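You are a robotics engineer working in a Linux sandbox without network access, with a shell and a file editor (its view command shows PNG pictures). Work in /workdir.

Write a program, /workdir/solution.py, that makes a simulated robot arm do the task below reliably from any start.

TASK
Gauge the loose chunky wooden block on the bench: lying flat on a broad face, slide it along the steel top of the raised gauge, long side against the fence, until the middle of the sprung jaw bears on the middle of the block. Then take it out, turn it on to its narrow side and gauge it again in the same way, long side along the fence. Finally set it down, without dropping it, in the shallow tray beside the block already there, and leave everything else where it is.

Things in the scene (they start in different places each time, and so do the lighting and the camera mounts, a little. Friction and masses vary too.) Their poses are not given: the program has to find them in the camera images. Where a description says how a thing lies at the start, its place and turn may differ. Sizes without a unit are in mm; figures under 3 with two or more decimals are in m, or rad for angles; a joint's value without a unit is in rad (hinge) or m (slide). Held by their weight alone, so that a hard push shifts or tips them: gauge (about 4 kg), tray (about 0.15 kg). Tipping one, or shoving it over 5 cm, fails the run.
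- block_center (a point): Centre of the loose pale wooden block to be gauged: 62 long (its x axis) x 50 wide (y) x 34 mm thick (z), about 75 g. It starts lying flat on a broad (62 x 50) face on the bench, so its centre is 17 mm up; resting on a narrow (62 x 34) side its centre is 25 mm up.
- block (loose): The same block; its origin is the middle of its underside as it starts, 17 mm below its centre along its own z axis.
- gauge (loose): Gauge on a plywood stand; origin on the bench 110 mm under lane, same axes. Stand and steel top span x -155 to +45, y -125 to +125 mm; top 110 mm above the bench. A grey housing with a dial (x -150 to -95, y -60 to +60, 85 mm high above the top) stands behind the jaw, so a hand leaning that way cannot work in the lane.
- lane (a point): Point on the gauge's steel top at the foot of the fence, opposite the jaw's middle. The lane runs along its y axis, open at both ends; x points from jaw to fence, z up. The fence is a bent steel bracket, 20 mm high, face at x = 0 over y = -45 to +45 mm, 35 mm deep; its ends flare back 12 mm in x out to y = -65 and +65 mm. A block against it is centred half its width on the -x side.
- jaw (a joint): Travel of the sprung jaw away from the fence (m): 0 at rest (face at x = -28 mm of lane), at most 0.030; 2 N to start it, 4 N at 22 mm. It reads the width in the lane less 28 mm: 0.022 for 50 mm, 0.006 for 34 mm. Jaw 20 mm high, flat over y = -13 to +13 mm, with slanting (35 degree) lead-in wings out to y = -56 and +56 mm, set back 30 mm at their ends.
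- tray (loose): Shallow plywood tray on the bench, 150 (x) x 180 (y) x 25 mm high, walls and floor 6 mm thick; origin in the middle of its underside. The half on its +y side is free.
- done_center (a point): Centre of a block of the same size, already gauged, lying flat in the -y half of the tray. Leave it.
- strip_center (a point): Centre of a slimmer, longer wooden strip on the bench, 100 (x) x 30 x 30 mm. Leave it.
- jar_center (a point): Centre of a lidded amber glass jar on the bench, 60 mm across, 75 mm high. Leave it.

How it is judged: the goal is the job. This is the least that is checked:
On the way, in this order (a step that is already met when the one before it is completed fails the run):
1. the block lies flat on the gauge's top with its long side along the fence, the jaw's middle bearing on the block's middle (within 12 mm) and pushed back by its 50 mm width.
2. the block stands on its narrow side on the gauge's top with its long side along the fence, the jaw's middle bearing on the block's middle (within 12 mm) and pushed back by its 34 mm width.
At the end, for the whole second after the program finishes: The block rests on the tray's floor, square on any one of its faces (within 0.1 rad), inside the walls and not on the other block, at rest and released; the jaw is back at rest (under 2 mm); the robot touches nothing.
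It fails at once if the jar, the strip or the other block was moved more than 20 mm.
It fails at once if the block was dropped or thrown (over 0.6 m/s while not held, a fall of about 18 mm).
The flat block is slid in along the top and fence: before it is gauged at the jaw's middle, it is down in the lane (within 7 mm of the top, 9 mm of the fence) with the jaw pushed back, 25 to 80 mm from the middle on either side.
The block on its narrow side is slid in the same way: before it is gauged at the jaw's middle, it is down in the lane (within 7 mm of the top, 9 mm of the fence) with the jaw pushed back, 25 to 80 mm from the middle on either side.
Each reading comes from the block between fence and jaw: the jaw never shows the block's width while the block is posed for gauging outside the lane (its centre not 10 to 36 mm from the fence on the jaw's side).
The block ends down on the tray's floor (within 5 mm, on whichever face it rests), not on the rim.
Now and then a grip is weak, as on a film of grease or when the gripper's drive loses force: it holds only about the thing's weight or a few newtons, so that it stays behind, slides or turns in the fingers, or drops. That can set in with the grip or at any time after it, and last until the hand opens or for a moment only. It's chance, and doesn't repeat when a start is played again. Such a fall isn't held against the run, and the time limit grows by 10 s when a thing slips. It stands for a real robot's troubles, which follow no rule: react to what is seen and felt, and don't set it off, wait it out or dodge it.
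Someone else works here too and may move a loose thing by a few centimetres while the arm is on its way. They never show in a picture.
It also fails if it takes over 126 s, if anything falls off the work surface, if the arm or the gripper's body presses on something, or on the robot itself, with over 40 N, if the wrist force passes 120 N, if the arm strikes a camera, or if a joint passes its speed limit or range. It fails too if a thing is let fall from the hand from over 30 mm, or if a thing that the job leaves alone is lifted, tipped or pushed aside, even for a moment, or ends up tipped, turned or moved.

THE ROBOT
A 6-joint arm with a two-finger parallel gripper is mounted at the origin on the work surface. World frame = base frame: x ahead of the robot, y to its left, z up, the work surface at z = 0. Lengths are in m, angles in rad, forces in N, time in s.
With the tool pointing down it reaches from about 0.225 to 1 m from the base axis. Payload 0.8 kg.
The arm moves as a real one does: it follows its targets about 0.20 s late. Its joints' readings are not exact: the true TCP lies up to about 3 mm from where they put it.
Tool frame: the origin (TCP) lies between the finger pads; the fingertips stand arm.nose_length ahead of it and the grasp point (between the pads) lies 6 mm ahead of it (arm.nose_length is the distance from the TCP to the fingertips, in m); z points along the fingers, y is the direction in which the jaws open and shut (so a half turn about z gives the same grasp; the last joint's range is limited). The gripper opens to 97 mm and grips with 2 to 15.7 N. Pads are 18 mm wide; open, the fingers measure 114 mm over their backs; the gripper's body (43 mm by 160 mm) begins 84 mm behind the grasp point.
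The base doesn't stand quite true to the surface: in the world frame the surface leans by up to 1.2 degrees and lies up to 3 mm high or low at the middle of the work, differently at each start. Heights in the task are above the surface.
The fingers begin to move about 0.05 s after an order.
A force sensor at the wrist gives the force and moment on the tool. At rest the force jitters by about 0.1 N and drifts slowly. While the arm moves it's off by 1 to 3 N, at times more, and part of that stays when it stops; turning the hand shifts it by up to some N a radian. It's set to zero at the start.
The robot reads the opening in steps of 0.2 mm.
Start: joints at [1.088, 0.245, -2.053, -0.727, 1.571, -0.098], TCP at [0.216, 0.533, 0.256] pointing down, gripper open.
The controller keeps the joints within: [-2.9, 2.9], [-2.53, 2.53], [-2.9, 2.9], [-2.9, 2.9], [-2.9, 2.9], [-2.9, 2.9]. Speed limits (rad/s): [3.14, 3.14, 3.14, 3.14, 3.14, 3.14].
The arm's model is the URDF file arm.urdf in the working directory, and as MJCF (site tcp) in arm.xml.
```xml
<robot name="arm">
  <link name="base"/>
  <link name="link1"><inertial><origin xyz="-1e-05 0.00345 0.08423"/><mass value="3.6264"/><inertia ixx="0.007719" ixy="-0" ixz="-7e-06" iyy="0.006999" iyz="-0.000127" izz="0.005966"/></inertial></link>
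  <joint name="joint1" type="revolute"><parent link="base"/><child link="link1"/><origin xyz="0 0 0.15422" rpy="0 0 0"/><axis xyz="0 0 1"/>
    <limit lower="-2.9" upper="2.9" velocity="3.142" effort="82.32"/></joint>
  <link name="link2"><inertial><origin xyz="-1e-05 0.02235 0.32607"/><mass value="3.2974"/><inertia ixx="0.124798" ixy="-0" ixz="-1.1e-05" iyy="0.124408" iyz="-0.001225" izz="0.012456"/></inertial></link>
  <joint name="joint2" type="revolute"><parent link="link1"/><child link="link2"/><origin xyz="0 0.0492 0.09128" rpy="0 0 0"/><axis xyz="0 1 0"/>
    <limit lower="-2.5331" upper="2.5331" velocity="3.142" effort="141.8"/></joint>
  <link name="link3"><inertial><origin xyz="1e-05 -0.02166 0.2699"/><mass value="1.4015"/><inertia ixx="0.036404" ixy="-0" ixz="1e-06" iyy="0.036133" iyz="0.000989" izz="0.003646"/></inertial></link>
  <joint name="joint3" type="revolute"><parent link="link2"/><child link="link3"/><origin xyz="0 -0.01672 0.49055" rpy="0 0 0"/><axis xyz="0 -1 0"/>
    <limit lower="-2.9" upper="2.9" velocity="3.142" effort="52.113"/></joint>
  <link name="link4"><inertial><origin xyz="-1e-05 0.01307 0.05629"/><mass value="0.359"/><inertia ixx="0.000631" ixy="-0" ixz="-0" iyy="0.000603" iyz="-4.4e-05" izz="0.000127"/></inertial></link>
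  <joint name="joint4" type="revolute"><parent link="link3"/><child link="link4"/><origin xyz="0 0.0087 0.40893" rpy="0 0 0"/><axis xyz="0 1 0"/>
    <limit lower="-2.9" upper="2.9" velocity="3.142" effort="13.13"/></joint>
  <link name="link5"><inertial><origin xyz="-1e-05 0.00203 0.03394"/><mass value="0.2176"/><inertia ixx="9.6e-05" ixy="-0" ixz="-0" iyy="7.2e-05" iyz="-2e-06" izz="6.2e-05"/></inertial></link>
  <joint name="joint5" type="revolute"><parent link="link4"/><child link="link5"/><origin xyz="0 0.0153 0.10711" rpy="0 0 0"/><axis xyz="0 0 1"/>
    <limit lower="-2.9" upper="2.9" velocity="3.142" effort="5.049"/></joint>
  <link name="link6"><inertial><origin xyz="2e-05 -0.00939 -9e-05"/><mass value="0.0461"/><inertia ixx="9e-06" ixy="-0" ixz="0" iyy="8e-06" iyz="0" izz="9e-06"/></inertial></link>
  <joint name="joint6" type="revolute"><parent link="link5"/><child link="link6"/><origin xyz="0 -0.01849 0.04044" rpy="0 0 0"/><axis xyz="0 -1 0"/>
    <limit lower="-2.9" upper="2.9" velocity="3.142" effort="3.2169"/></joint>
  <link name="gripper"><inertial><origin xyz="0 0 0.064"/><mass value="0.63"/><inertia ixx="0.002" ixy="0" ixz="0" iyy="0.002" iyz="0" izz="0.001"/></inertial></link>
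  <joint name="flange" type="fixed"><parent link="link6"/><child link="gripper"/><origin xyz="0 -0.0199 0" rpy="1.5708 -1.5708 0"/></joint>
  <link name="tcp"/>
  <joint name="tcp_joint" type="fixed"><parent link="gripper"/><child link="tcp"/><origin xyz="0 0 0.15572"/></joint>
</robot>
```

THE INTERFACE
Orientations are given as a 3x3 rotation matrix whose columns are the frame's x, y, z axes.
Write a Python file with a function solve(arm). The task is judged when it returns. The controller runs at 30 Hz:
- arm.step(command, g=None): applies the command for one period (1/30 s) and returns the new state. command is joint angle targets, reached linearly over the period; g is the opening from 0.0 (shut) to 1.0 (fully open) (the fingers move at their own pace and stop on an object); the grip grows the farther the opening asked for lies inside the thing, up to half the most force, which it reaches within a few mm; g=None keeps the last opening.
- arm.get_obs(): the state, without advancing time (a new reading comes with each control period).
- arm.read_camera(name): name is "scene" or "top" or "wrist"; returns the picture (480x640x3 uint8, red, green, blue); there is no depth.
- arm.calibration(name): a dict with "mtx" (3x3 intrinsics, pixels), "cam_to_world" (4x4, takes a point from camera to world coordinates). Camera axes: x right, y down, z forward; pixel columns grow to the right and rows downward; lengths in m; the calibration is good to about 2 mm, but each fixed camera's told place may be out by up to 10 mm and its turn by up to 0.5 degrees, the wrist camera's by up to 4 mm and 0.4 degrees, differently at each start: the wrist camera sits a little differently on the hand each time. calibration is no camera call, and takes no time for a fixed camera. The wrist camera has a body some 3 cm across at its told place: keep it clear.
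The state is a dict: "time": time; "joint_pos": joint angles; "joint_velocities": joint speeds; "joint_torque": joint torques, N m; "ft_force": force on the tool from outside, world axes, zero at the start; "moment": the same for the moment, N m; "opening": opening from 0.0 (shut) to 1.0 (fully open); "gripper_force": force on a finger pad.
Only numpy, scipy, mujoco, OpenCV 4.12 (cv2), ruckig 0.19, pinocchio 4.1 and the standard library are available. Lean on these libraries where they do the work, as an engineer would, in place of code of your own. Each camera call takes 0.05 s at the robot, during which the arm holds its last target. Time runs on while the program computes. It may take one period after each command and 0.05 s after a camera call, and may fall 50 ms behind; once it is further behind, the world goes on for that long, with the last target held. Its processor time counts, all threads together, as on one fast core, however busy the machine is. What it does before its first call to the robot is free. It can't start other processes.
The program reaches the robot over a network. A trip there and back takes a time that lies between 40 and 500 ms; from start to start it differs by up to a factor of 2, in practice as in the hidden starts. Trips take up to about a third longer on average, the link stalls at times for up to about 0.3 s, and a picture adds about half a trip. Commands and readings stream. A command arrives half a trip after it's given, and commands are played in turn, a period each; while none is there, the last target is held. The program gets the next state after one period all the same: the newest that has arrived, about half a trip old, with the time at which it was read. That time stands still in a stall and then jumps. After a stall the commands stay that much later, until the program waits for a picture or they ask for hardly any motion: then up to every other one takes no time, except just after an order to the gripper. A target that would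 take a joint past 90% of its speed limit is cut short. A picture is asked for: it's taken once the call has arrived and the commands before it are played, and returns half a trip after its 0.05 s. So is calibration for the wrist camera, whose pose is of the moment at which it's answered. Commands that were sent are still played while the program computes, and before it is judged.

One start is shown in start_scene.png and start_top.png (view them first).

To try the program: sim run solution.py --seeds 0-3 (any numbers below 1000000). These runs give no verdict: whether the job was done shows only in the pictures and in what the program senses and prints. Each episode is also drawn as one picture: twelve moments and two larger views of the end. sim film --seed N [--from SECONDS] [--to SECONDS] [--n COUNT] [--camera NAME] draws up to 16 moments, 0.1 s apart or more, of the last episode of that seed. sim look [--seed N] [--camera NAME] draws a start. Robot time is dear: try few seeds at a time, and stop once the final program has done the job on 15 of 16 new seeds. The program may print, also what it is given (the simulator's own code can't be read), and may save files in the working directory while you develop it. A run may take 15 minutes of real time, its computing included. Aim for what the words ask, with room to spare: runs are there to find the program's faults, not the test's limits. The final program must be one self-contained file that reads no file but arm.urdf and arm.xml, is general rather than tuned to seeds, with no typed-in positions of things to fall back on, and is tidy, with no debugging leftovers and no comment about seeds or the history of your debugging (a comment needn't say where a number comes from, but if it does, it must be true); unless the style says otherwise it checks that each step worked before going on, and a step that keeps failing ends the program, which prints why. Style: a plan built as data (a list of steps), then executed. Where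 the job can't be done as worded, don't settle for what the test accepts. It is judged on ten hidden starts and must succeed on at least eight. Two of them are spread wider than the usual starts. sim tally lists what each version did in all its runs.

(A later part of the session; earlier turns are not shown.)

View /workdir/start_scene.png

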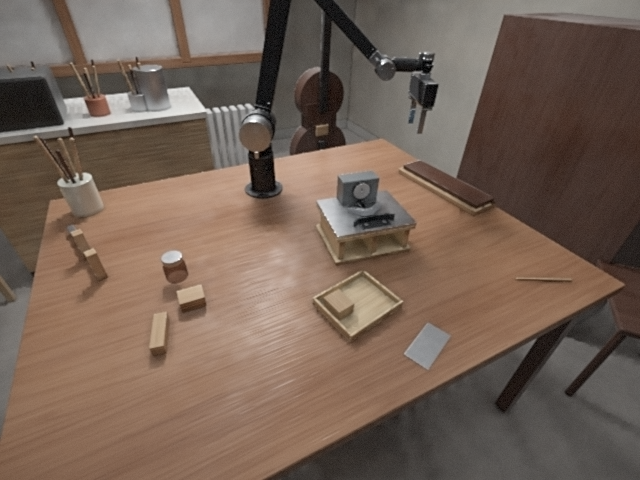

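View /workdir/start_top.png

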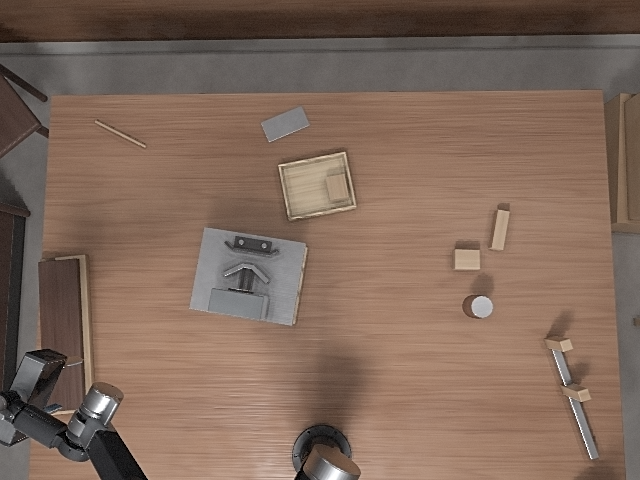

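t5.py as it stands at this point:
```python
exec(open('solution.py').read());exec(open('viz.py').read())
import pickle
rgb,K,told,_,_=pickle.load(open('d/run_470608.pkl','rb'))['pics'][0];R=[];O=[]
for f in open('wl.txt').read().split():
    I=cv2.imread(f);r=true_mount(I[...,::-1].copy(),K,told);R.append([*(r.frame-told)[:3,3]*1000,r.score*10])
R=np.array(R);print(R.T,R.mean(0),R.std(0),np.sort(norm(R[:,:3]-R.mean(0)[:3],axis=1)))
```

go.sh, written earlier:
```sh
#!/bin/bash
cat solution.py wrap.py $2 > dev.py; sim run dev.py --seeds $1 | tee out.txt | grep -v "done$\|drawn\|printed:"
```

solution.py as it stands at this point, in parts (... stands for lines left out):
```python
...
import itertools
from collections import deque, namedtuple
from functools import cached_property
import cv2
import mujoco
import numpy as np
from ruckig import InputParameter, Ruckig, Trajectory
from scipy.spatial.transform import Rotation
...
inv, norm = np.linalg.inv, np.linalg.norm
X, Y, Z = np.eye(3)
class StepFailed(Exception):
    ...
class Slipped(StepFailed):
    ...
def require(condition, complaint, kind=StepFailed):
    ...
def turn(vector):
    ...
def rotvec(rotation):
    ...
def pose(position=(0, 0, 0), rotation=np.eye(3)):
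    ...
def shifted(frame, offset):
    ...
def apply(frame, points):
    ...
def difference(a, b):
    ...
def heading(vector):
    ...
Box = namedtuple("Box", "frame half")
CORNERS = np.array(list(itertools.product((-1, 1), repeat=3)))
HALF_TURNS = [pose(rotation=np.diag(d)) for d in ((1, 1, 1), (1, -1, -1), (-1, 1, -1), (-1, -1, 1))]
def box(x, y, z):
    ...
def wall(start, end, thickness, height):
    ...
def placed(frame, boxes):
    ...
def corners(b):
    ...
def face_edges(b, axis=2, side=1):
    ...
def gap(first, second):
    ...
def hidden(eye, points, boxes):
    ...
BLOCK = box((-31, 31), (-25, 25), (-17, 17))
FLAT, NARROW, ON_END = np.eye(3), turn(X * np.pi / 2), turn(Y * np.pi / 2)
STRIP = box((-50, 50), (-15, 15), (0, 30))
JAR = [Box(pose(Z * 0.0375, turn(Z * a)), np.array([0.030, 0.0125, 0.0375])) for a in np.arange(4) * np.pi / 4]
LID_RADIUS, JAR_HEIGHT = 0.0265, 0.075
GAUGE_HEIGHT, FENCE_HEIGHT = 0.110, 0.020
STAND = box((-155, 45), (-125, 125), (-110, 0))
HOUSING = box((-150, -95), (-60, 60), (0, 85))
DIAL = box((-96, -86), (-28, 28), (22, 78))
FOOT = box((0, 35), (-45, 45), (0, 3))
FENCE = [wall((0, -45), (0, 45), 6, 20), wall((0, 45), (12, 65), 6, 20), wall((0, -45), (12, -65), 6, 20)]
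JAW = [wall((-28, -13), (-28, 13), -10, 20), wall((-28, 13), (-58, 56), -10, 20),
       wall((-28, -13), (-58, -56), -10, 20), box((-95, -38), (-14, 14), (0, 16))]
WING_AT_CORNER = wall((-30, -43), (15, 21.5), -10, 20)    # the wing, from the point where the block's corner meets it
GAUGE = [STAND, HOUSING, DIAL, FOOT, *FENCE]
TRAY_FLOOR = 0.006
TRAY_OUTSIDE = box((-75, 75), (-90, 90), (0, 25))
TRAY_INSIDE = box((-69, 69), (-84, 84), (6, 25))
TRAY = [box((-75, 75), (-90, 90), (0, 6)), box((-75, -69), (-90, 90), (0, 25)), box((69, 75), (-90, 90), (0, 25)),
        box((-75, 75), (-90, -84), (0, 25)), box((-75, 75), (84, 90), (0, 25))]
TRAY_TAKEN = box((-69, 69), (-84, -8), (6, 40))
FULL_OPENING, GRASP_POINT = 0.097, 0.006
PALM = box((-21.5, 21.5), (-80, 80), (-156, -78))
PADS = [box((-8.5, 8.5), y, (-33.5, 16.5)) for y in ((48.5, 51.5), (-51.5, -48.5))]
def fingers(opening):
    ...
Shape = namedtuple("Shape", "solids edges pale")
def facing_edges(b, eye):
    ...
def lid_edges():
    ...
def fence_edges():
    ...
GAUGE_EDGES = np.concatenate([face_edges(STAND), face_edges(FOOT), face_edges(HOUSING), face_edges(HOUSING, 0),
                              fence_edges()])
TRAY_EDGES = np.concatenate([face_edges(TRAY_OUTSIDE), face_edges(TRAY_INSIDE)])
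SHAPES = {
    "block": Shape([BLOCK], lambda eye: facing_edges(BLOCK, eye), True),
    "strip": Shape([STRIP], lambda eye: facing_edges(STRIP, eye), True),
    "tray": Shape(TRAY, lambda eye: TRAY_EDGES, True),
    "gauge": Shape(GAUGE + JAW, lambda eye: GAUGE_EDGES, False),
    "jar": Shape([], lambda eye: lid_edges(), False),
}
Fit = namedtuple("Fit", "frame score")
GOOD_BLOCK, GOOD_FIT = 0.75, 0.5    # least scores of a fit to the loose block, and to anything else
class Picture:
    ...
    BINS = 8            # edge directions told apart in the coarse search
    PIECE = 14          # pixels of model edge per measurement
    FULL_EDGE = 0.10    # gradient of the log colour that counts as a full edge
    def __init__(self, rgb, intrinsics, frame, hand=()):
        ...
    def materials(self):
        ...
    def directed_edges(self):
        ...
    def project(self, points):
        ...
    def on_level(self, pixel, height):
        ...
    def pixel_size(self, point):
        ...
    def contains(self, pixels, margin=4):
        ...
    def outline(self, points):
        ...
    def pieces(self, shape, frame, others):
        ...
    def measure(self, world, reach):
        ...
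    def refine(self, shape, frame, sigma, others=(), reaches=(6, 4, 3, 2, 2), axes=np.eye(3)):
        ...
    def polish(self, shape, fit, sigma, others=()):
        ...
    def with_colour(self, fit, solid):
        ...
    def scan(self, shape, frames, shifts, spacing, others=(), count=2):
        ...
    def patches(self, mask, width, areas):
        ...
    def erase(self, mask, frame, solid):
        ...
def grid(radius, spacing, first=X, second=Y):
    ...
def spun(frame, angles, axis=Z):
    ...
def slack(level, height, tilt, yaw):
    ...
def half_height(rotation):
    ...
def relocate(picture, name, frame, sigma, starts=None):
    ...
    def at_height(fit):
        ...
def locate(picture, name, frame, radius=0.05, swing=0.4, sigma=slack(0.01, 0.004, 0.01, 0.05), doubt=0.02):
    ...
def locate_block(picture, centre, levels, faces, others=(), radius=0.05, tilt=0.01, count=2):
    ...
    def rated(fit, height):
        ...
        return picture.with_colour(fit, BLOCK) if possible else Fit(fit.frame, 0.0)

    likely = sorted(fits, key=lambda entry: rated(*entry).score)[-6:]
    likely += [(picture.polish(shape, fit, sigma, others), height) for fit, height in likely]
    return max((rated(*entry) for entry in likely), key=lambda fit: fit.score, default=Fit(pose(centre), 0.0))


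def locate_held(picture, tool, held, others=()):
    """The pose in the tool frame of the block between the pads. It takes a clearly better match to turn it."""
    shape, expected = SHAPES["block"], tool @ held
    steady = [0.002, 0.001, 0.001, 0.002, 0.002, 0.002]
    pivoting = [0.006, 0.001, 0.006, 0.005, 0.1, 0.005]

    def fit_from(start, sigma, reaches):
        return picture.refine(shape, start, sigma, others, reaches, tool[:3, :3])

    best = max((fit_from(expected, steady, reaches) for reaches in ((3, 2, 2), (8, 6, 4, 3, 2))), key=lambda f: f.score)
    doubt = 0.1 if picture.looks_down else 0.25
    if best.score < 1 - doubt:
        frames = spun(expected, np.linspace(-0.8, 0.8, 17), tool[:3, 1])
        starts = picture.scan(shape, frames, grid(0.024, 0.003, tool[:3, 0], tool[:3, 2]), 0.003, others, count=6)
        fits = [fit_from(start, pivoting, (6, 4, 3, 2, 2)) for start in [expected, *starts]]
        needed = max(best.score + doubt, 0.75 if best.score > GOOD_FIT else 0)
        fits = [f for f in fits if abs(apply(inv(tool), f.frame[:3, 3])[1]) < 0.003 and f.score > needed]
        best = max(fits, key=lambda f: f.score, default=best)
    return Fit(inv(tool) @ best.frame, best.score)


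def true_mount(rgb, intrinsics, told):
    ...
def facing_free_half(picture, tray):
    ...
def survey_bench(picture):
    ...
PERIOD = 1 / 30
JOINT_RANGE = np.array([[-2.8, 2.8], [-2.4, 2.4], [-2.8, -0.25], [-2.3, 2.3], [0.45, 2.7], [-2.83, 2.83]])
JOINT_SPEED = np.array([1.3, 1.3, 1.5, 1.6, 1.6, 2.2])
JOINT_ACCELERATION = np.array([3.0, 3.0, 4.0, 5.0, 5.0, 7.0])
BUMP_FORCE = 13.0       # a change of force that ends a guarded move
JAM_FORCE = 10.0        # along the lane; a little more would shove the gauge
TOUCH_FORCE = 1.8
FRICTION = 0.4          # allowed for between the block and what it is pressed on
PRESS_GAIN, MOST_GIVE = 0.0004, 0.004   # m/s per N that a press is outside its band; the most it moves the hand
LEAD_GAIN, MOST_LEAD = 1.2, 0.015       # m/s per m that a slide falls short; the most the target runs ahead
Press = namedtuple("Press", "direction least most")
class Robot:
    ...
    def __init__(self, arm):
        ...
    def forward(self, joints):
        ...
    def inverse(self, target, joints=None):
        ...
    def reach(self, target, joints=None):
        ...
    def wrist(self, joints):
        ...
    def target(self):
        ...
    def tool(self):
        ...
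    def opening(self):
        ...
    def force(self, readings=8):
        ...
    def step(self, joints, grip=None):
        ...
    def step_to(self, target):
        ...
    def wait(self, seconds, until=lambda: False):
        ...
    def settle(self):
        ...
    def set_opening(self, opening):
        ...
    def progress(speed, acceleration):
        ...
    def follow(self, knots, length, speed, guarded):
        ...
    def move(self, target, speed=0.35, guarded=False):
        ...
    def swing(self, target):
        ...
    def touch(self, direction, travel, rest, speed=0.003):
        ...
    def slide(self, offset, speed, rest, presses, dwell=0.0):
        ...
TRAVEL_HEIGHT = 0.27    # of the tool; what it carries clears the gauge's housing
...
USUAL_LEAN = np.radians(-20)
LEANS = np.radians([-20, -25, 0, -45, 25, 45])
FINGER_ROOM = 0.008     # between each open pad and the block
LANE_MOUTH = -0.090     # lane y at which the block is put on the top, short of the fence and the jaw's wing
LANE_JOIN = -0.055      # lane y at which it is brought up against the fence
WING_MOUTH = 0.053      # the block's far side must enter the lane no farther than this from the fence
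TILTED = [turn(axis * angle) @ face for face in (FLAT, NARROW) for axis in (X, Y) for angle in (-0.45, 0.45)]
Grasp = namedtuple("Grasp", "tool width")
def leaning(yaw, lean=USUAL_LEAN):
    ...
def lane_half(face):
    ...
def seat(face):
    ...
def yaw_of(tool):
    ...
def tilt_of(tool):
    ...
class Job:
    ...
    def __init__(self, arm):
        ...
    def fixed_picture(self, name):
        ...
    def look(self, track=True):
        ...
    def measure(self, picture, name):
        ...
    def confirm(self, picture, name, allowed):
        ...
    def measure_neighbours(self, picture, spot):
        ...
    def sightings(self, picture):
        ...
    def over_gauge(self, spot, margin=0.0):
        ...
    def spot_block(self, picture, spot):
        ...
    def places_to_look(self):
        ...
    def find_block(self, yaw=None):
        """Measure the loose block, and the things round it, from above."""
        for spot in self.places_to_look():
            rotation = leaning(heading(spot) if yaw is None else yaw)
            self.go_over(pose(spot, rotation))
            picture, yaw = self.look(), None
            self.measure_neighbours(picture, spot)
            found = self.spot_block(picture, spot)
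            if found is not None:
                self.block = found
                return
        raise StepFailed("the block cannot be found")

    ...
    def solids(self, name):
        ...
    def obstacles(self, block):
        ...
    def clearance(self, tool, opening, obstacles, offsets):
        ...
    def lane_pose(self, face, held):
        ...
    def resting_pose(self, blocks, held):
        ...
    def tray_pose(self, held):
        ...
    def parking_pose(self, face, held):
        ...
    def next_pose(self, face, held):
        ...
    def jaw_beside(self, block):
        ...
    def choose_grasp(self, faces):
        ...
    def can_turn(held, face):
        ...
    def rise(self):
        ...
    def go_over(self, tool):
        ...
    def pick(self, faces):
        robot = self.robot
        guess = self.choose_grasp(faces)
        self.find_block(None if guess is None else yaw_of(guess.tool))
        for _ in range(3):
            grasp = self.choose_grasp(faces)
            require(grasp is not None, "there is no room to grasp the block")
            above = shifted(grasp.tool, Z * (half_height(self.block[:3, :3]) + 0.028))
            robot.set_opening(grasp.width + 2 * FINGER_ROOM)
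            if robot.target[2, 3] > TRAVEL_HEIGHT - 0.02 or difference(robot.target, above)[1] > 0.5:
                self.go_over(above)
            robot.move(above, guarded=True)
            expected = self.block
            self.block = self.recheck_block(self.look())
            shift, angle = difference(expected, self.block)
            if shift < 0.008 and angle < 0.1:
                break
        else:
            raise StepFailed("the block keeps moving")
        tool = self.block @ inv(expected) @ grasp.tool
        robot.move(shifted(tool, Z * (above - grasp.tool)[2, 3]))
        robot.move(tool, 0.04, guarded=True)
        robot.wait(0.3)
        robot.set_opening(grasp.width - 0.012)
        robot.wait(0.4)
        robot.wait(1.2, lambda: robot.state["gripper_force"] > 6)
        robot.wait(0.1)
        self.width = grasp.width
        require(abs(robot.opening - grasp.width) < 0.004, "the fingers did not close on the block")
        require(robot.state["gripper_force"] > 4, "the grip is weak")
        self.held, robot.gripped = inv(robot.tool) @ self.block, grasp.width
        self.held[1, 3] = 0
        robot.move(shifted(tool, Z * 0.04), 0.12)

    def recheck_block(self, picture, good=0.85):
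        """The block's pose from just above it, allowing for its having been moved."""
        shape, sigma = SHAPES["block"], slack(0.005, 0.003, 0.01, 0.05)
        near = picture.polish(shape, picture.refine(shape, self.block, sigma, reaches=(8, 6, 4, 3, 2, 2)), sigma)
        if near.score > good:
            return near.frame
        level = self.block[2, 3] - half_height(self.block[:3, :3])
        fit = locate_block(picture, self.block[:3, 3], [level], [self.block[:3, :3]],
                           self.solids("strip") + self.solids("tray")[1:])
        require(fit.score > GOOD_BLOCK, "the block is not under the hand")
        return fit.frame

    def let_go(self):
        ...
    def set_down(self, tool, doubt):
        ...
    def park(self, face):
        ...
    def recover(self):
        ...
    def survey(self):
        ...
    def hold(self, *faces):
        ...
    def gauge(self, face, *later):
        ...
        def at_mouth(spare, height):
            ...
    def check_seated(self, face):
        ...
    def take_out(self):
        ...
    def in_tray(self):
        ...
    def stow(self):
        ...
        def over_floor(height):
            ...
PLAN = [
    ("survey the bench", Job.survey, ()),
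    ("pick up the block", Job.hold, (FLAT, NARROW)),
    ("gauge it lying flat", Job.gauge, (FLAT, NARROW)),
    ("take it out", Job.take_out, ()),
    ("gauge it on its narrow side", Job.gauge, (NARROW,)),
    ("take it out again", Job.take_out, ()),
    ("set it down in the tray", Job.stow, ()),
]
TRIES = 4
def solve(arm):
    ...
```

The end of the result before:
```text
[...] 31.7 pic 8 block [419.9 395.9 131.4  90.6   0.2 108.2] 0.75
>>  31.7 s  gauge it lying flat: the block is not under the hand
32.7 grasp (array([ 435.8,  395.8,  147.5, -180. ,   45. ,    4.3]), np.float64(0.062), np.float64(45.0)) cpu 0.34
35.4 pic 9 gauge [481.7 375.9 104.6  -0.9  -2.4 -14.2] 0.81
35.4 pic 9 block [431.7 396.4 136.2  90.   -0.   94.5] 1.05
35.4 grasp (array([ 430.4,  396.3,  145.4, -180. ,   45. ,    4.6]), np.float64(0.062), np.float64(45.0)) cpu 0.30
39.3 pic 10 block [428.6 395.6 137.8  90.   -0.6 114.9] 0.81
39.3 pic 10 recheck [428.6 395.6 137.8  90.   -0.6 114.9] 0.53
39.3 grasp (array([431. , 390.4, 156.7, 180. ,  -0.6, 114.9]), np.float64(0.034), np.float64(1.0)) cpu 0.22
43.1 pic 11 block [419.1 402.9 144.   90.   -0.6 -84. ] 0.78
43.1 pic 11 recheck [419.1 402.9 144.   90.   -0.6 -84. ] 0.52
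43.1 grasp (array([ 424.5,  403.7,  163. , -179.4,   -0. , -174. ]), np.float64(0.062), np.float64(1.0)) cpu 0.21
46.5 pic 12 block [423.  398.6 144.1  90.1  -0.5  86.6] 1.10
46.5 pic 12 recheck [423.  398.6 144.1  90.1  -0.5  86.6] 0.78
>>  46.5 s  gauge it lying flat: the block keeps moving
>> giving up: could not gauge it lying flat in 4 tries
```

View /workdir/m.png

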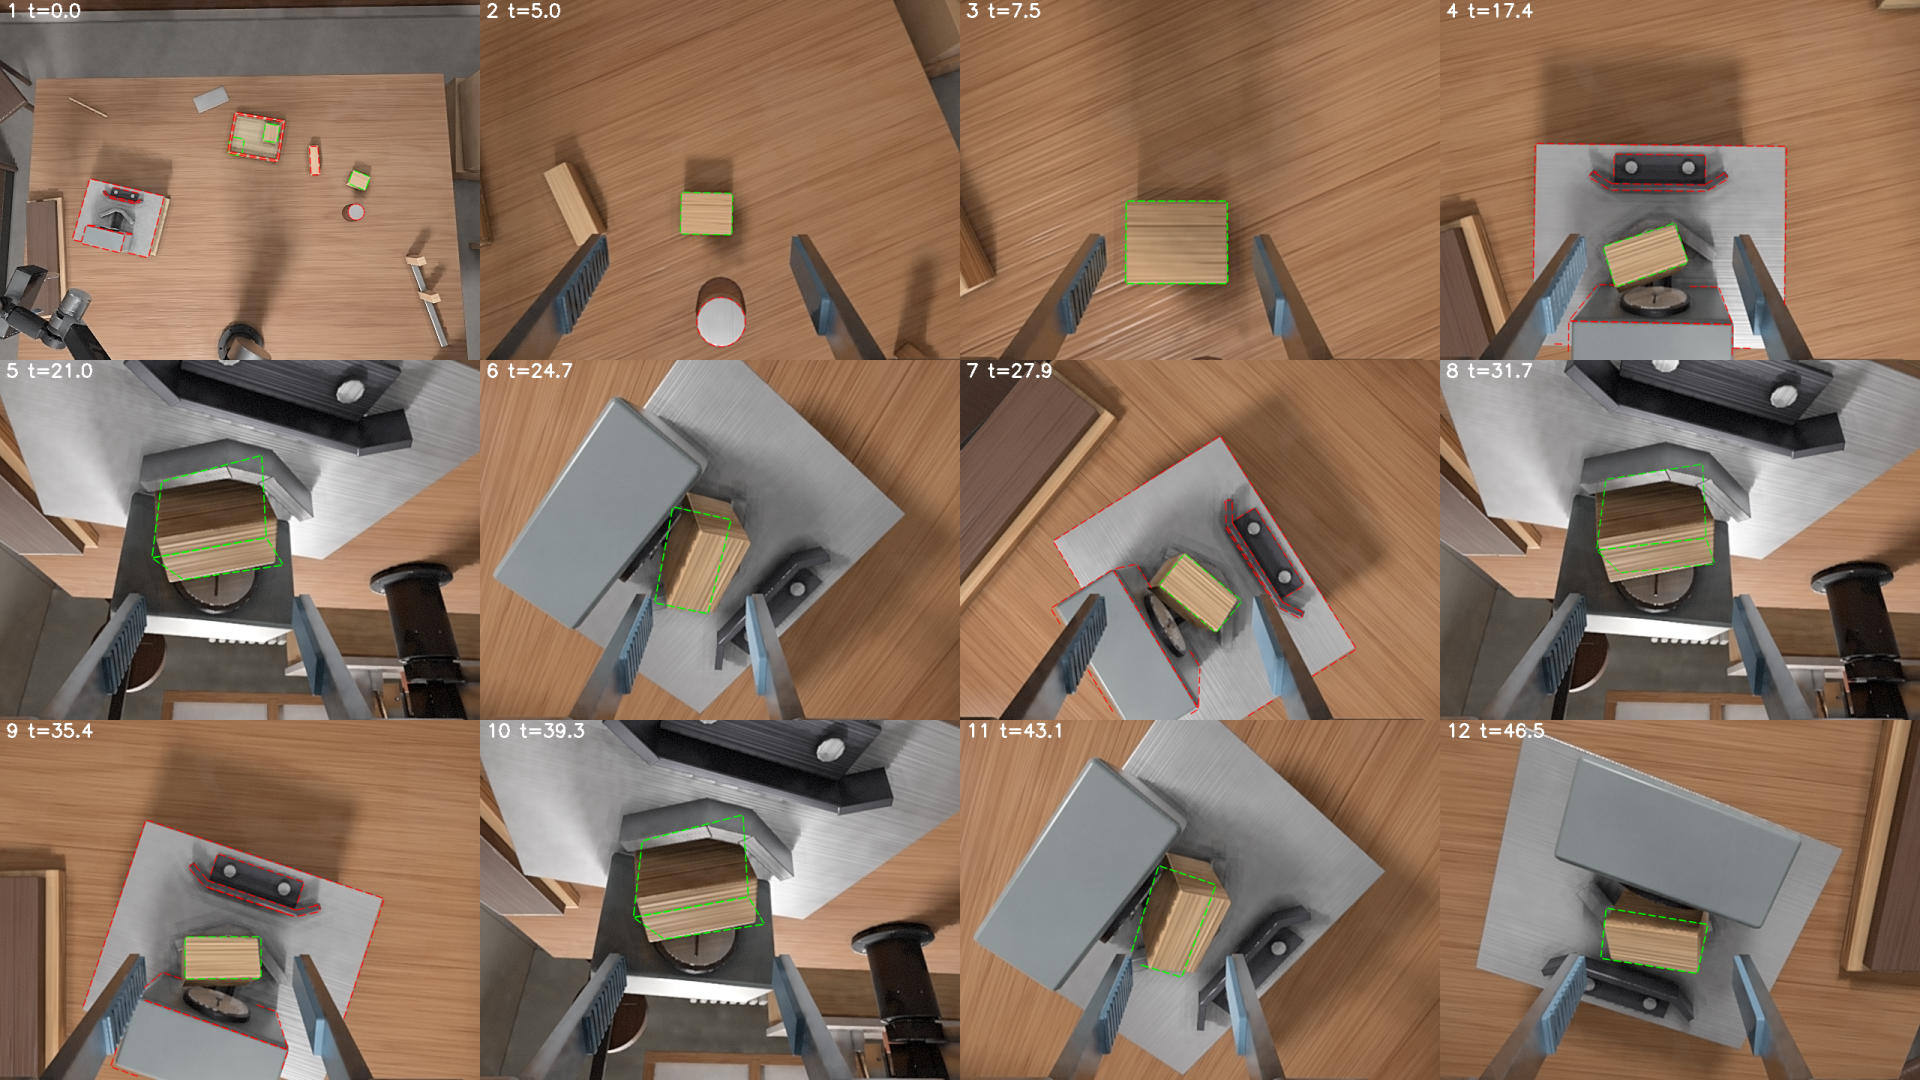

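```bash
cd /workdir && cat rep.py; cat > t5.py <<'EOF'
exec(open('solution.py').read())
import pickle,sys,time
np.set_printoptions(precision=1,suppress=True,linewidth=200)
def show(f): return np.r_[f[:3,3]*1000,np.degrees(Rotation.from_matrix(f[:3,:3]).as_euler('xyz'))]
L=pickle.load(open('d/run_672031.pkl','rb'))
P=[Picture(a,b,c,[Box(*x) for x in h]) for a,b,c,h,t in L['pics']]
G=[f[2] for f in L['fits'] if f[1]=='gauge' and f[0]==4][0]
others=placed(G,GAUGE[:3]+JAW[:3])
def locate_leaning(pictures, frame, others):
    shape, sigma = SHAPES["block"], slack(0.004, 0.004, 0.15, 0.15)
    top = Z * half_height(frame[:3, :3])
    towards = (pictures[0].eye - frame[:3, 3]) / norm(pictures[0].eye - frame[:3, 3])
    def fit_from(start, reaches):
        for picture in pictures * 2:
            start = picture.refine(shape, start, sigma, others, reaches).frame
        return Fit(start, np.mean([p.with_colour(p.refine(shape, start, [1e-5] * 6, others, (2,)), BLOCK).score for p in pictures]))
    fits = [fit_from(pose(frame[:3, 3] + top - turn(tilt) @ top + rise * towards, turn(tilt) @ frame[:3, :3]), (8, 4))
            for tilt in grid(0.5, 0.25) for rise in (-0.008, 0.004, 0.016)]
    return max((fit_from(f.frame,(3,2)) for f in sorted(fits,key=lambda f:f.score)[-4:]), key=lambda f: f.score)
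ims=[]
for a,b in ((4,5),(7,8),(9,10),(4,6),(9,12)):
    B=[f[2] for f in L['fits'] if f[1]=='block' and f[0]==a][0]
    t=time.process_time();r=locate_leaning([P[a],P[b]],B,others);print(a,b,show(r.frame),r.score,time.process_time()-t)
    for k in (a,b):
        im=L['pics'][k][0][...,::-1].copy()
        for e in apply(r.frame,P[k].pieces(SHAPES['block'],r.frame,others)): cv2.polylines(im,[P[k].project(e).round().astype(np.int32)],False,(0,255,0))
        ims.append(im[100:420,130:510])
cv2.imwrite('m.png',np.vstack([np.hstack(ims[0::2]),np.hstack(ims[1::2])]))
EOF
python t5.py
```

View /workdir/m.png

```text
exec(open('solution.py').read());exec(open('viz.py').read())
import pickle,sys
L=pickle.load(open(f'd/run_{sys.argv[1]}.pkl','rb'));print('\n'.join(L['txt']))
O=[]
for n,(rgb,K,F,hand,t) in enumerate(L['pics']):
    if n==0 or (len(sys.argv)>2 and str(n) not in sys.argv[2:]):continue
    P=Picture(rgb,K,F,[Box(*b) for b in hand]);img=rgb[...,::-1].copy()
    for k,name,f,sc in L['fits']:
        if k==n: draw(img,P,SHAPES[name],f,col=(0,255,0) if name=='block' else (0,0,255))
    O.append(cv2.putText(img,f'{n} t={t:.1f}',(8,22),0,.8,(255,255,255),2))
c=4 if len(O)>6 else 3
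O+=[O[0]*0]*(-len(O)%c)
M=np.vstack([np.hstack(O[k:k+c]) for k in range(0,len(O),c)])
cv2.imwrite('m.png',cv2.resize(M,None,fx=3/c,fy=3/c,interpolation=cv2.INTER_AREA))
4 5 [423.4 398.8 136.2  98.   -8.7  93.8] 0.9875158895746357 1.096591384
7 8 [423.3 399.5 135.6 101.6 -11.2  95. ] 1.026587565832344 1.1396336009999999
9 10 [423.3 399.6 135.7  99.  -11.3  94.8] 0.9548247275973731 1.1857617980000001
4 6 [424.5 401.1 136.1 108.2 -12.3  93.5] 1.1517743394832383 1.1133208240000005
9 12 [424.9 397.9 142.4 107.7   1.   91.2] 0.8068789281944045 0.6571144819999999
```

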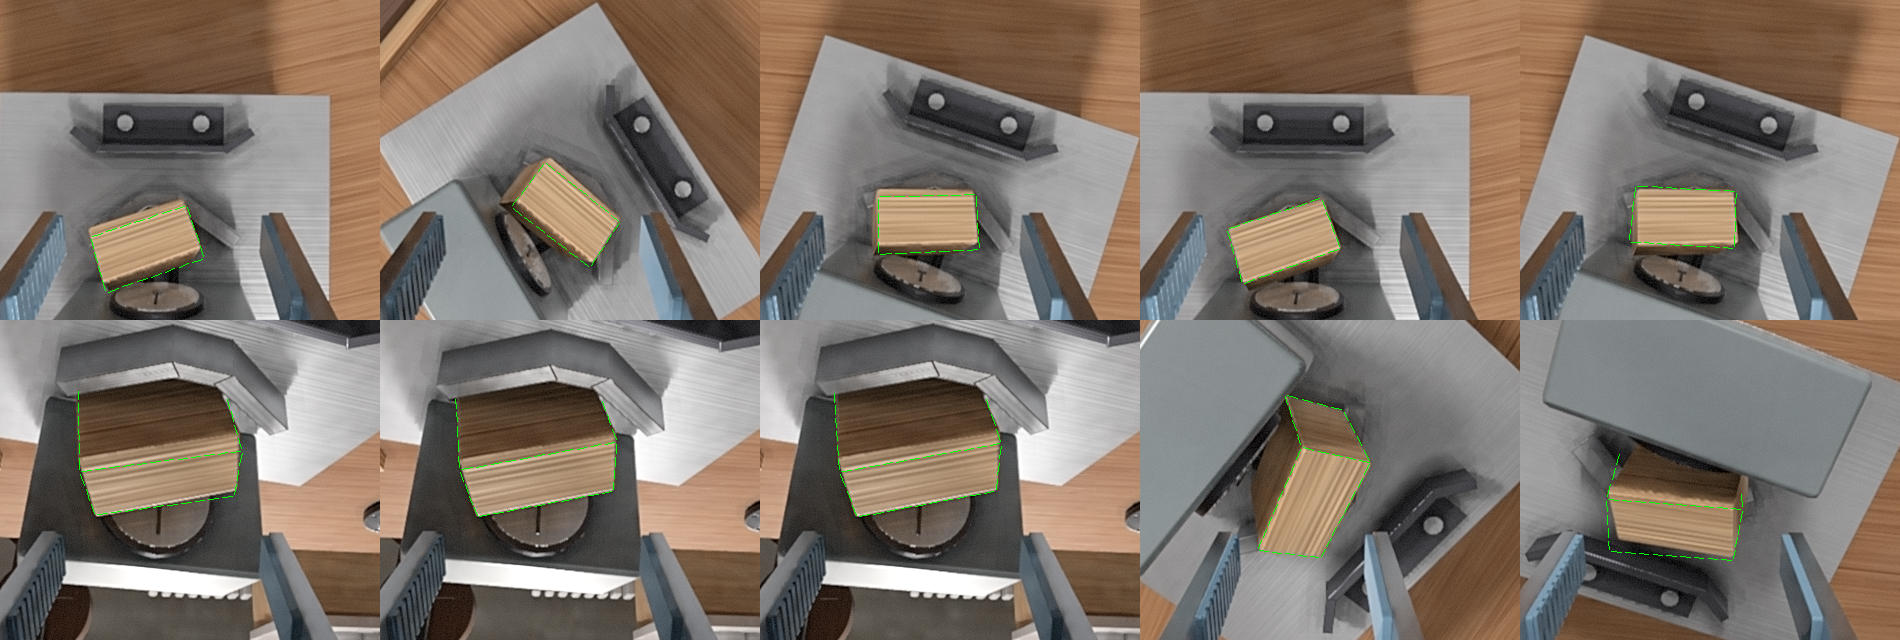

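```bash
cd /workdir && cat > e.py <<'EOF'
exec(open('ed.py').read())
rep('''def locate_held(picture''','''def locate_leaning(pictures, frame, others):
    """The best fit, to several pictures at once, of a block near frame that may lean on something."""
    shape, sigma = SHAPES["block"], slack(0.004, 0.004, 0.15, 0.15)
    top, sight = Z * half_height(frame[:3, :3]), pictures[0].eye - frame[:3, 3]

    def fit_from(start, reaches):
        for picture in pictures * 2:
            start = picture.refine(shape, start, sigma, others, reaches).frame
        fits = [p.with_colour(p.refine(shape, start, [1e-5] * 6, others, (2,)), BLOCK) for p in pictures]
        return Fit(start, np.mean([fit.score for fit in fits]))

    starts = [pose(frame[:3, 3] + top - turn(tilt) @ top + rise * sight / norm(sight), turn(tilt) @ frame[:3, :3])
              for tilt in grid(0.5, 0.25) for rise in (-0.008, 0.004, 0.016)]
    likely = sorted((fit_from(start, (8, 4)) for start in starts), key=lambda fit: fit.score)[-4:]
    return max((fit_from(fit.frame, (3, 2)) for fit in likely), key=lambda fit: fit.score)


def locate_held(picture''')
rep('''        """Measure the loose block, and the things round it, from above."""''','''        """Measure the loose block, and the things round it, from above. Returns the picture that shows it."""''')
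rep('''                self.block = found
                return
''','''                self.block = found
                return picture
''')
rep("        self.find_block(None if guess is None else yaw_of(guess.tool))","        overview = self.find_block(None if guess is None else yaw_of(guess.tool))")
rep("self.recheck_block(self.look())","self.recheck_block(self.look(), 0.85, overview)")
rep('''def recheck_block(self, picture, good=0.85):
        """The block's pose from just above it, allowing for its having been moved."""''','''def recheck_block(self, picture, good, overview=None):
        """The block's pose from just above it. It may have been moved or, given a second view, turn out to lean."""''')
rep('''        require(fit.score > GOOD_BLOCK, "the block is not under the hand")''','''        if overview is not None and fit.score < 1.05:
            others = self.solids("gauge")[:3] + self.jaw_beside(self.block)[:3]
            tilted = locate_leaning([overview, picture], self.block, others)
            fit = tilted if tilted.score > fit.score + 0.1 else fit
        require(fit.score > GOOD_BLOCK, "the block is not under the hand")''')
save()
EOF
python e.py; echo wide > fault.txt; ./go.sh 11 inj.py; python rep.py $(grep -o "log [0-9]*" out.txt | cut -c5-)
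```

View /workdir/m.png

```text
seed 11: ran (115.56 s, 3.15 s of it while the program computed)
  peaks (forces smoothed over 0.04 s; joint_speed as a share of its limit): {'wrist_N': 19.76, 'joint_speed': 0.7}
    log 052559
     14.6 s  gauge it lying flat: the block has left the fingers
    this hold will not do; putting the block down to take another
     25.2 s  gauge it lying flat: the block has left the fingers
    this hold will not do; putting the block down to take another
    gauged across 50 mm, seen [ 0.3 -0.6 -0.8] mm and 0.005 rad from its seat
    gauged across 34 mm, seen [ 0.3 -3.3  0.4] mm and 0.008 rad from its seat
1 run
0.0 mount [ 3.9 -1.5 -1.5] 0.69
0.0 pic 1 block [ 709.1 -112.9   23.7   -0.     0.   169.5] 0.91
0.0 pic 1 block [662.8  10.7  22.   -0.   -0.   -9.3] 0.77
0.0 pic 1 survey gauge [468.8 372.2 109.6  -0.   -0.  -13.4] 1.00
0.0 pic 1 survey tray [700.  -61.5   0.4  -0.   -0.  -10.5] 1.00
0.0 pic 1 survey jar [ 431.4 -383.3    0.1    0.    -0.   -78.7] 1.00
0.0 pic 1 survey strip [ 613.2 -261.6    0.    -0.     0.     1.5] 1.00
0.0 pic 1 survey block [ 542.4 -411.5   17.    -0.    -0.    66.9] 1.00
>>   0.0 s  survey the bench: done
0.0 grasp (array([ 535.5, -408.5,   27.6, -180. ,  -20. ,  -23.1]), np.float64(0.062), np.float64(20.0)) cpu 0.01
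4.9 pic 2 jar [ 443.3 -386.1   -1.5   -0.1   -0.   -78.8] 0.98
4.9 pic 2 block [ 554.4 -415.5   18.2    0.     0.    65.6] 1.27
4.9 grasp (array([ 547.5, -412.4,   28.8,  180. ,  -20. ,  -24.4]), np.float64(0.062), np.float64(20.0)) cpu 0.01
7.4 pic 3 block [ 554.2 -412.7   14.7    0.3    0.2   66.3] 1.17
7.4 pic 3 recheck [ 554.2 -412.7   14.7    0.3    0.2   66.3] 0.85
>>  10.5 s  pick up the block: done
13.5 FAULT wide
>>  14.6 s  gauge it lying flat: the block has left the fingers
15.8 grasp (array([ 434.9,  380.2,  269.9, -180. ,  -20. ,  -13.4]), np.float64(0.062), np.float64(20.0)) cpu 0.02
17.4 pic 4 gauge [482.4 374.9 105.2  -0.7  -2.4 -14.3] 0.76
17.4 pic 4 block [413.5 389.1 126.6  89.9   0.   67.9] 1.19
17.4 grasp (array([ 422.5,  385.5,  143.9, -180. ,  -44.9,  157.9]), np.float64(0.062), np.float64(45.0)) cpu 0.26
21.7 pic 5 recheck [412.9 389.7 124.1  89.5   0.1  68.3] 0.88
>> this hold will not do; putting the block down to take another
>>  25.2 s  gauge it lying flat: the block has left the fingers
26.4 grasp (array([ 421.2,  385.8,  165.6, -179.8,  -44.6,  158.2]), np.float64(0.062), np.float64(45.0)) cpu 0.29
28.3 pic 6 gauge [482.9 376.6 102.9  -0.4  -0.9 -14. ] 0.79
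28.3 pic 6 block [413.5 389.6 128.9  90.   -0.   66.9] 1.21
28.3 grasp (array([422.5, 385.8, 138.1, 180. , -45. , 156.9]), np.float64(0.062), np.float64(45.0)) cpu 0.25
31.2 pic 7 block [ 412.7  389.1  125.1   90.3   -0.1 -113.1] 1.09
31.2 pic 7 recheck [ 412.7  389.1  125.1   90.3   -0.1 -113.1] 0.84
31.2 grasp (array([ 421.6,  385.3,  142.4, -179.9,  -44.7,  156.8]), np.float64(0.062), np.float64(45.0)) cpu 0.17
32.7 pic 8 block [ 413.1  389.1  125.9   90.6   -0.2 -113.1] 1.07
32.7 pic 8 recheck [ 413.1  389.1  125.9   90.6   -0.2 -113.1] 0.81
>> this hold will not do; putting the block down to take another
43.1 touch [-0. -0. -1.] True 7.9 mm
44.5 grasp (array([ 441.6,  294.9,  129.8, -179.7,  -19. ,  165.8]), np.float64(0.062), np.float64(19.0)) cpu 0.01
48.0 pic 9 gauge [483.3 377.3 102.3   0.1  -0.7 -13.8] 0.76
48.0 pic 9 block [434.7 297.9 122.4  -0.1  -0.   75.5] 1.32
48.0 grasp (array([442. , 296. , 133. , 180. , -19.9, 165.5]), np.float64(0.062), np.float64(20.0)) cpu 0.01
50.4 pic 10 recheck [435.2 296.8 119.1  -0.3  -0.1  75.2] 0.97
57.2 pic 11 held [  3.1   0.4  12.5 160.    0.   90. ] 0.89
57.2 pic 11 gauge [481.8 375.6 102.    0.1  -0.6 -14. ] 0.82
59.2 pic 12 held [  3.2   0.3  12.9 160.   -0.   90. ] 0.85
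59.2 pic 12 gauge [483.7 374.5 101.7   0.1  -0.6 -14.1] 0.68
62.6 touch [ 0. -0. -1.] True 2.9 mm
64.2 slide give [0.] press [6.7]
67.4 touch [ 1.  -0.2  0. ] True 4.1 mm
72.2 slide give [-0.2 -0.5] press [5.2 8.5]
73.2 pic 13 held [  3.4   0.3  11.1 160.   -0.   90. ] 0.80
73.2 pic 13 seat gauge [481.8 375.7 103.5  -0.2  -0.6 -14.1] 0.81
>> gauged across 50 mm, seen [ 0.3 -0.6 -0.8] mm and 0.005 rad from its seat
>>  73.2 s  gauge it lying flat: done
76.0 slide give [-1.1] press [-0.1]
>>  76.5 s  take it out: done
77.5 pic 14 held [  3.1   0.3  11.5 160.   -0.   90. ] 0.87
77.5 pic 14 gauge [483.8 375.5 103.9   0.1  -0.6 -14.1] 0.78
80.4 pic 15 held [  1.9   0.2  12.8 160.   -0.   90. ] 0.87
84.8 touch [ 0. -0. -1.] True 6.5 mm
86.4 slide give [0.] press [10.4]
90.1 touch [ 1.  -0.2  0. ] True 5.1 mm
94.9 slide give [-0.  0.] press [ 4.9 10.9]
95.9 pic 16 held [  1.6   0.1  13.1 160.2  -0.2  89.8] 0.93
95.9 pic 16 seat gauge [478.4 379.3 101.8  -0.3  -0.8 -14. ] 0.74
>> gauged across 34 mm, seen [ 0.3 -3.3  0.4] mm and 0.008 rad from its seat
>>  95.9 s  gauge it on its narrow side: done
98.8 slide give [-2.7] press [5.9]
>>  99.3 s  take it out again: done
103.7 pic 17 held [  2.7   0.5  11.4 163.3  -0.1  90.1] 0.79
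103.7 pic 17 tray [714.4 -62.   -1.6  -0.1  -0.4 -11.2] 0.97
103.7 pic 17 block [ 721.8 -112.2   23.2   -0.2    0.1  -11.2] 0.97
103.7 pic 17 block [715.9   3.9  33.7  -0.   -0.  168.9] 0.69
106.6 pic 18 tray [713.9 -61.5  -3.8  -0.1  -0.4 -11.2] 0.91
111.0 touch [-0. -0. -1.] True 8.3 mm
114.0 pic 19 recheck [722.4 -22.7  18.5   0.    0.5 168.8] 0.89
>> 114.0 s  set it down in the tray: done
```

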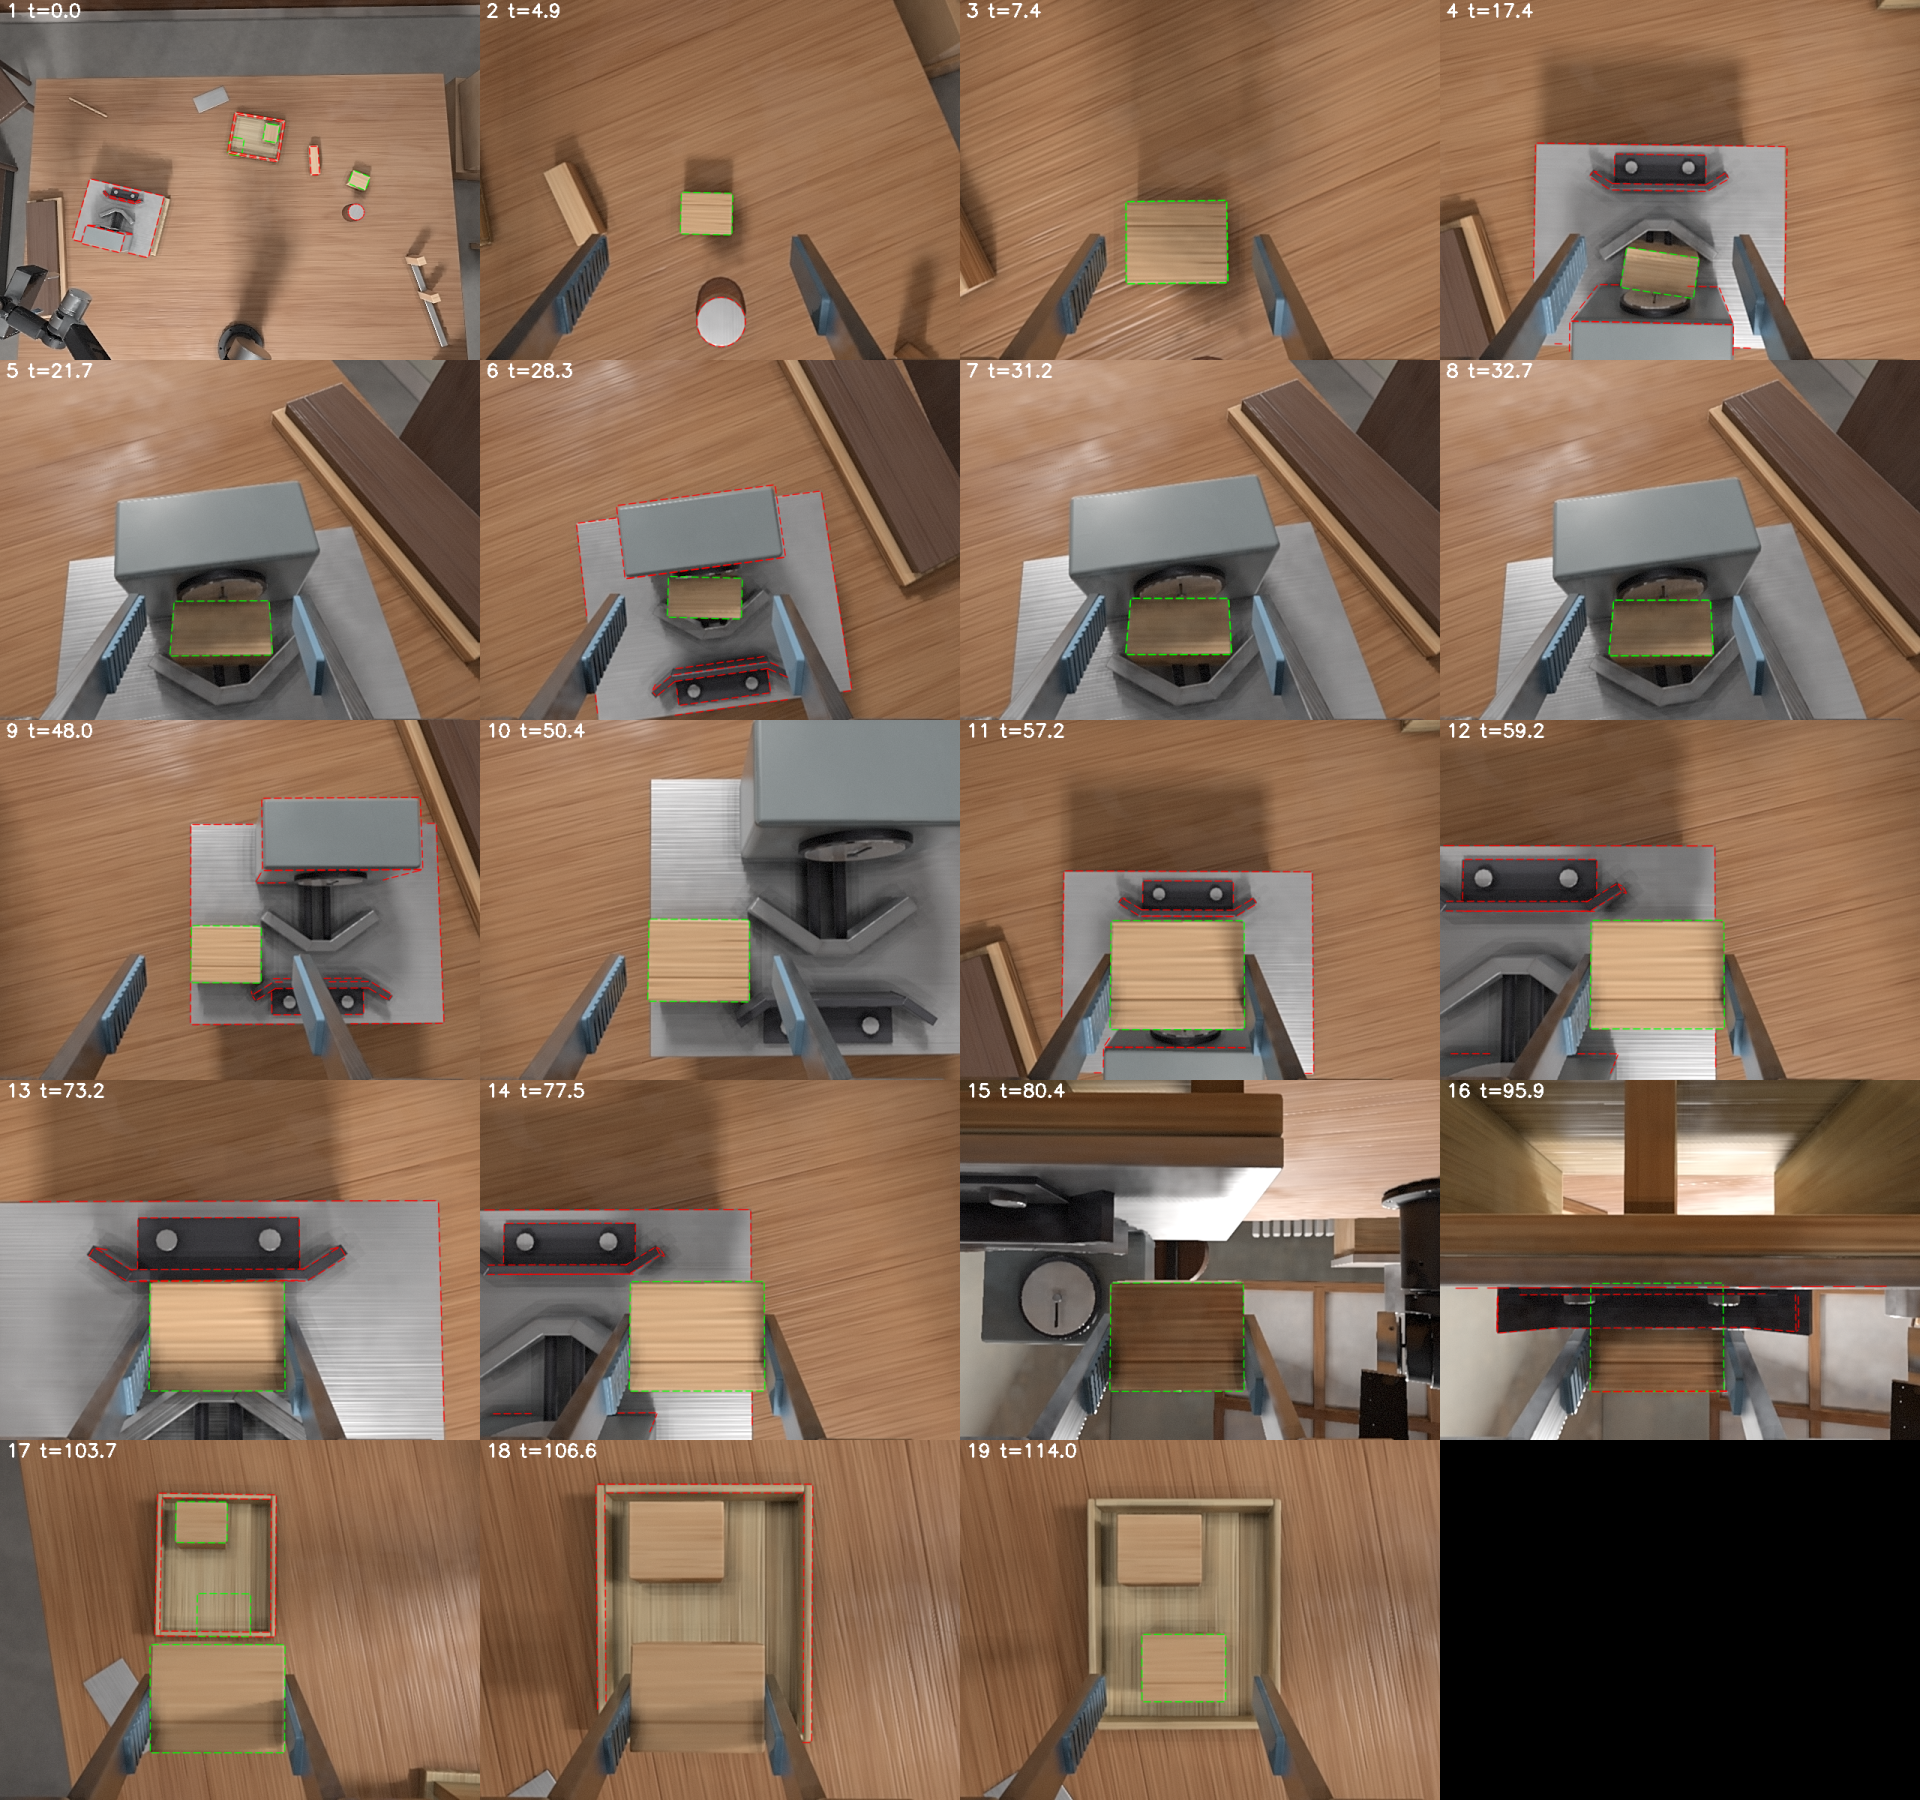

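```bash
cd /workdir && cat > e.py <<'EOF'
exec(open('ed.py').read())
rep('''"the block is not under the hand")
        return fit.frame
''','''"the block is not under the hand")
        return min((fit.frame @ symmetry for symmetry in HALF_TURNS), key=lambda f: difference(f, self.block)[1])
''')
save()
EOF
python e.py; for p in "totray 13" "tray 14" "lane 15"; do set -- $p; echo $1 > fault.txt; ./go.sh $2 inj.py; grep "in the tray: done\|drawn" out.txt; done
```

```text
seed 13: ran (87.13 s, 4.51 s of it while the program computed)
  peaks (forces smoothed over 0.04 s; joint_speed as a share of its limit): {'wrist_N': 15.21, 'joint_speed': 0.7}; upsets: ['block was moved 32 mm at 4.1 s']
    log 222983
    gauged across 50 mm, seen [ 0.2 -0.5 -0.7] mm and 0.006 rad from its seat
    gauged across 34 mm, seen [-3.8  0.7  0.7] mm and 0.017 rad from its seat
     63.4 s  set it down in the tray: the block has left the fingers
     72.7 s  set it down in the tray: the block is not under the hand
     78.9 s  set it down in the tray: the block is not under the hand
     85.1 s  set it down in the tray: the block is not under the hand
    giving up: could not set it down in the tray in 4 tries
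1 run
seed 13 drawn, picture: /workdir/pics/film_41_13.png
seed 14: ran (64.3 s, 1.62 s of it while the program computed)
  peaks (forces smoothed over 0.04 s; joint_speed as a share of its limit): {'wrist_N': 12.27, 'joint_speed': 0.69}
    log 741276
    gauged across 50 mm, seen [-0.9 -0.1  0.2] mm and 0.067 rad from its seat
    gauged across 34 mm, seen [ 5.7 -4.9  0.5] mm and 0.020 rad from its seat
     58.4 s  set it down in the tray: the block has left the fingers
1 run
     62.6 s  set it down in the tray: done
seed 14 drawn, picture: /workdir/pics/film_42_14.png
seed 15: ran (67.73 s, 1.58 s of it while the program computed)
  peaks (forces smoothed over 0.04 s; joint_speed as a share of its limit): {'wrist_N': 15.72, 'joint_speed': 0.66}
    log 337228
    gauged across 50 mm, seen [-0.1 -0.8 -0.4] mm and 0.008 rad from its seat
    gauged across 34 mm, seen [5.9 3.  1.1] mm and 0.024 rad from its seat
1 run
     66.2 s  set it down in the tray: done
seed 15 drawn, picture: /workdir/pics/film_43_15.png
```

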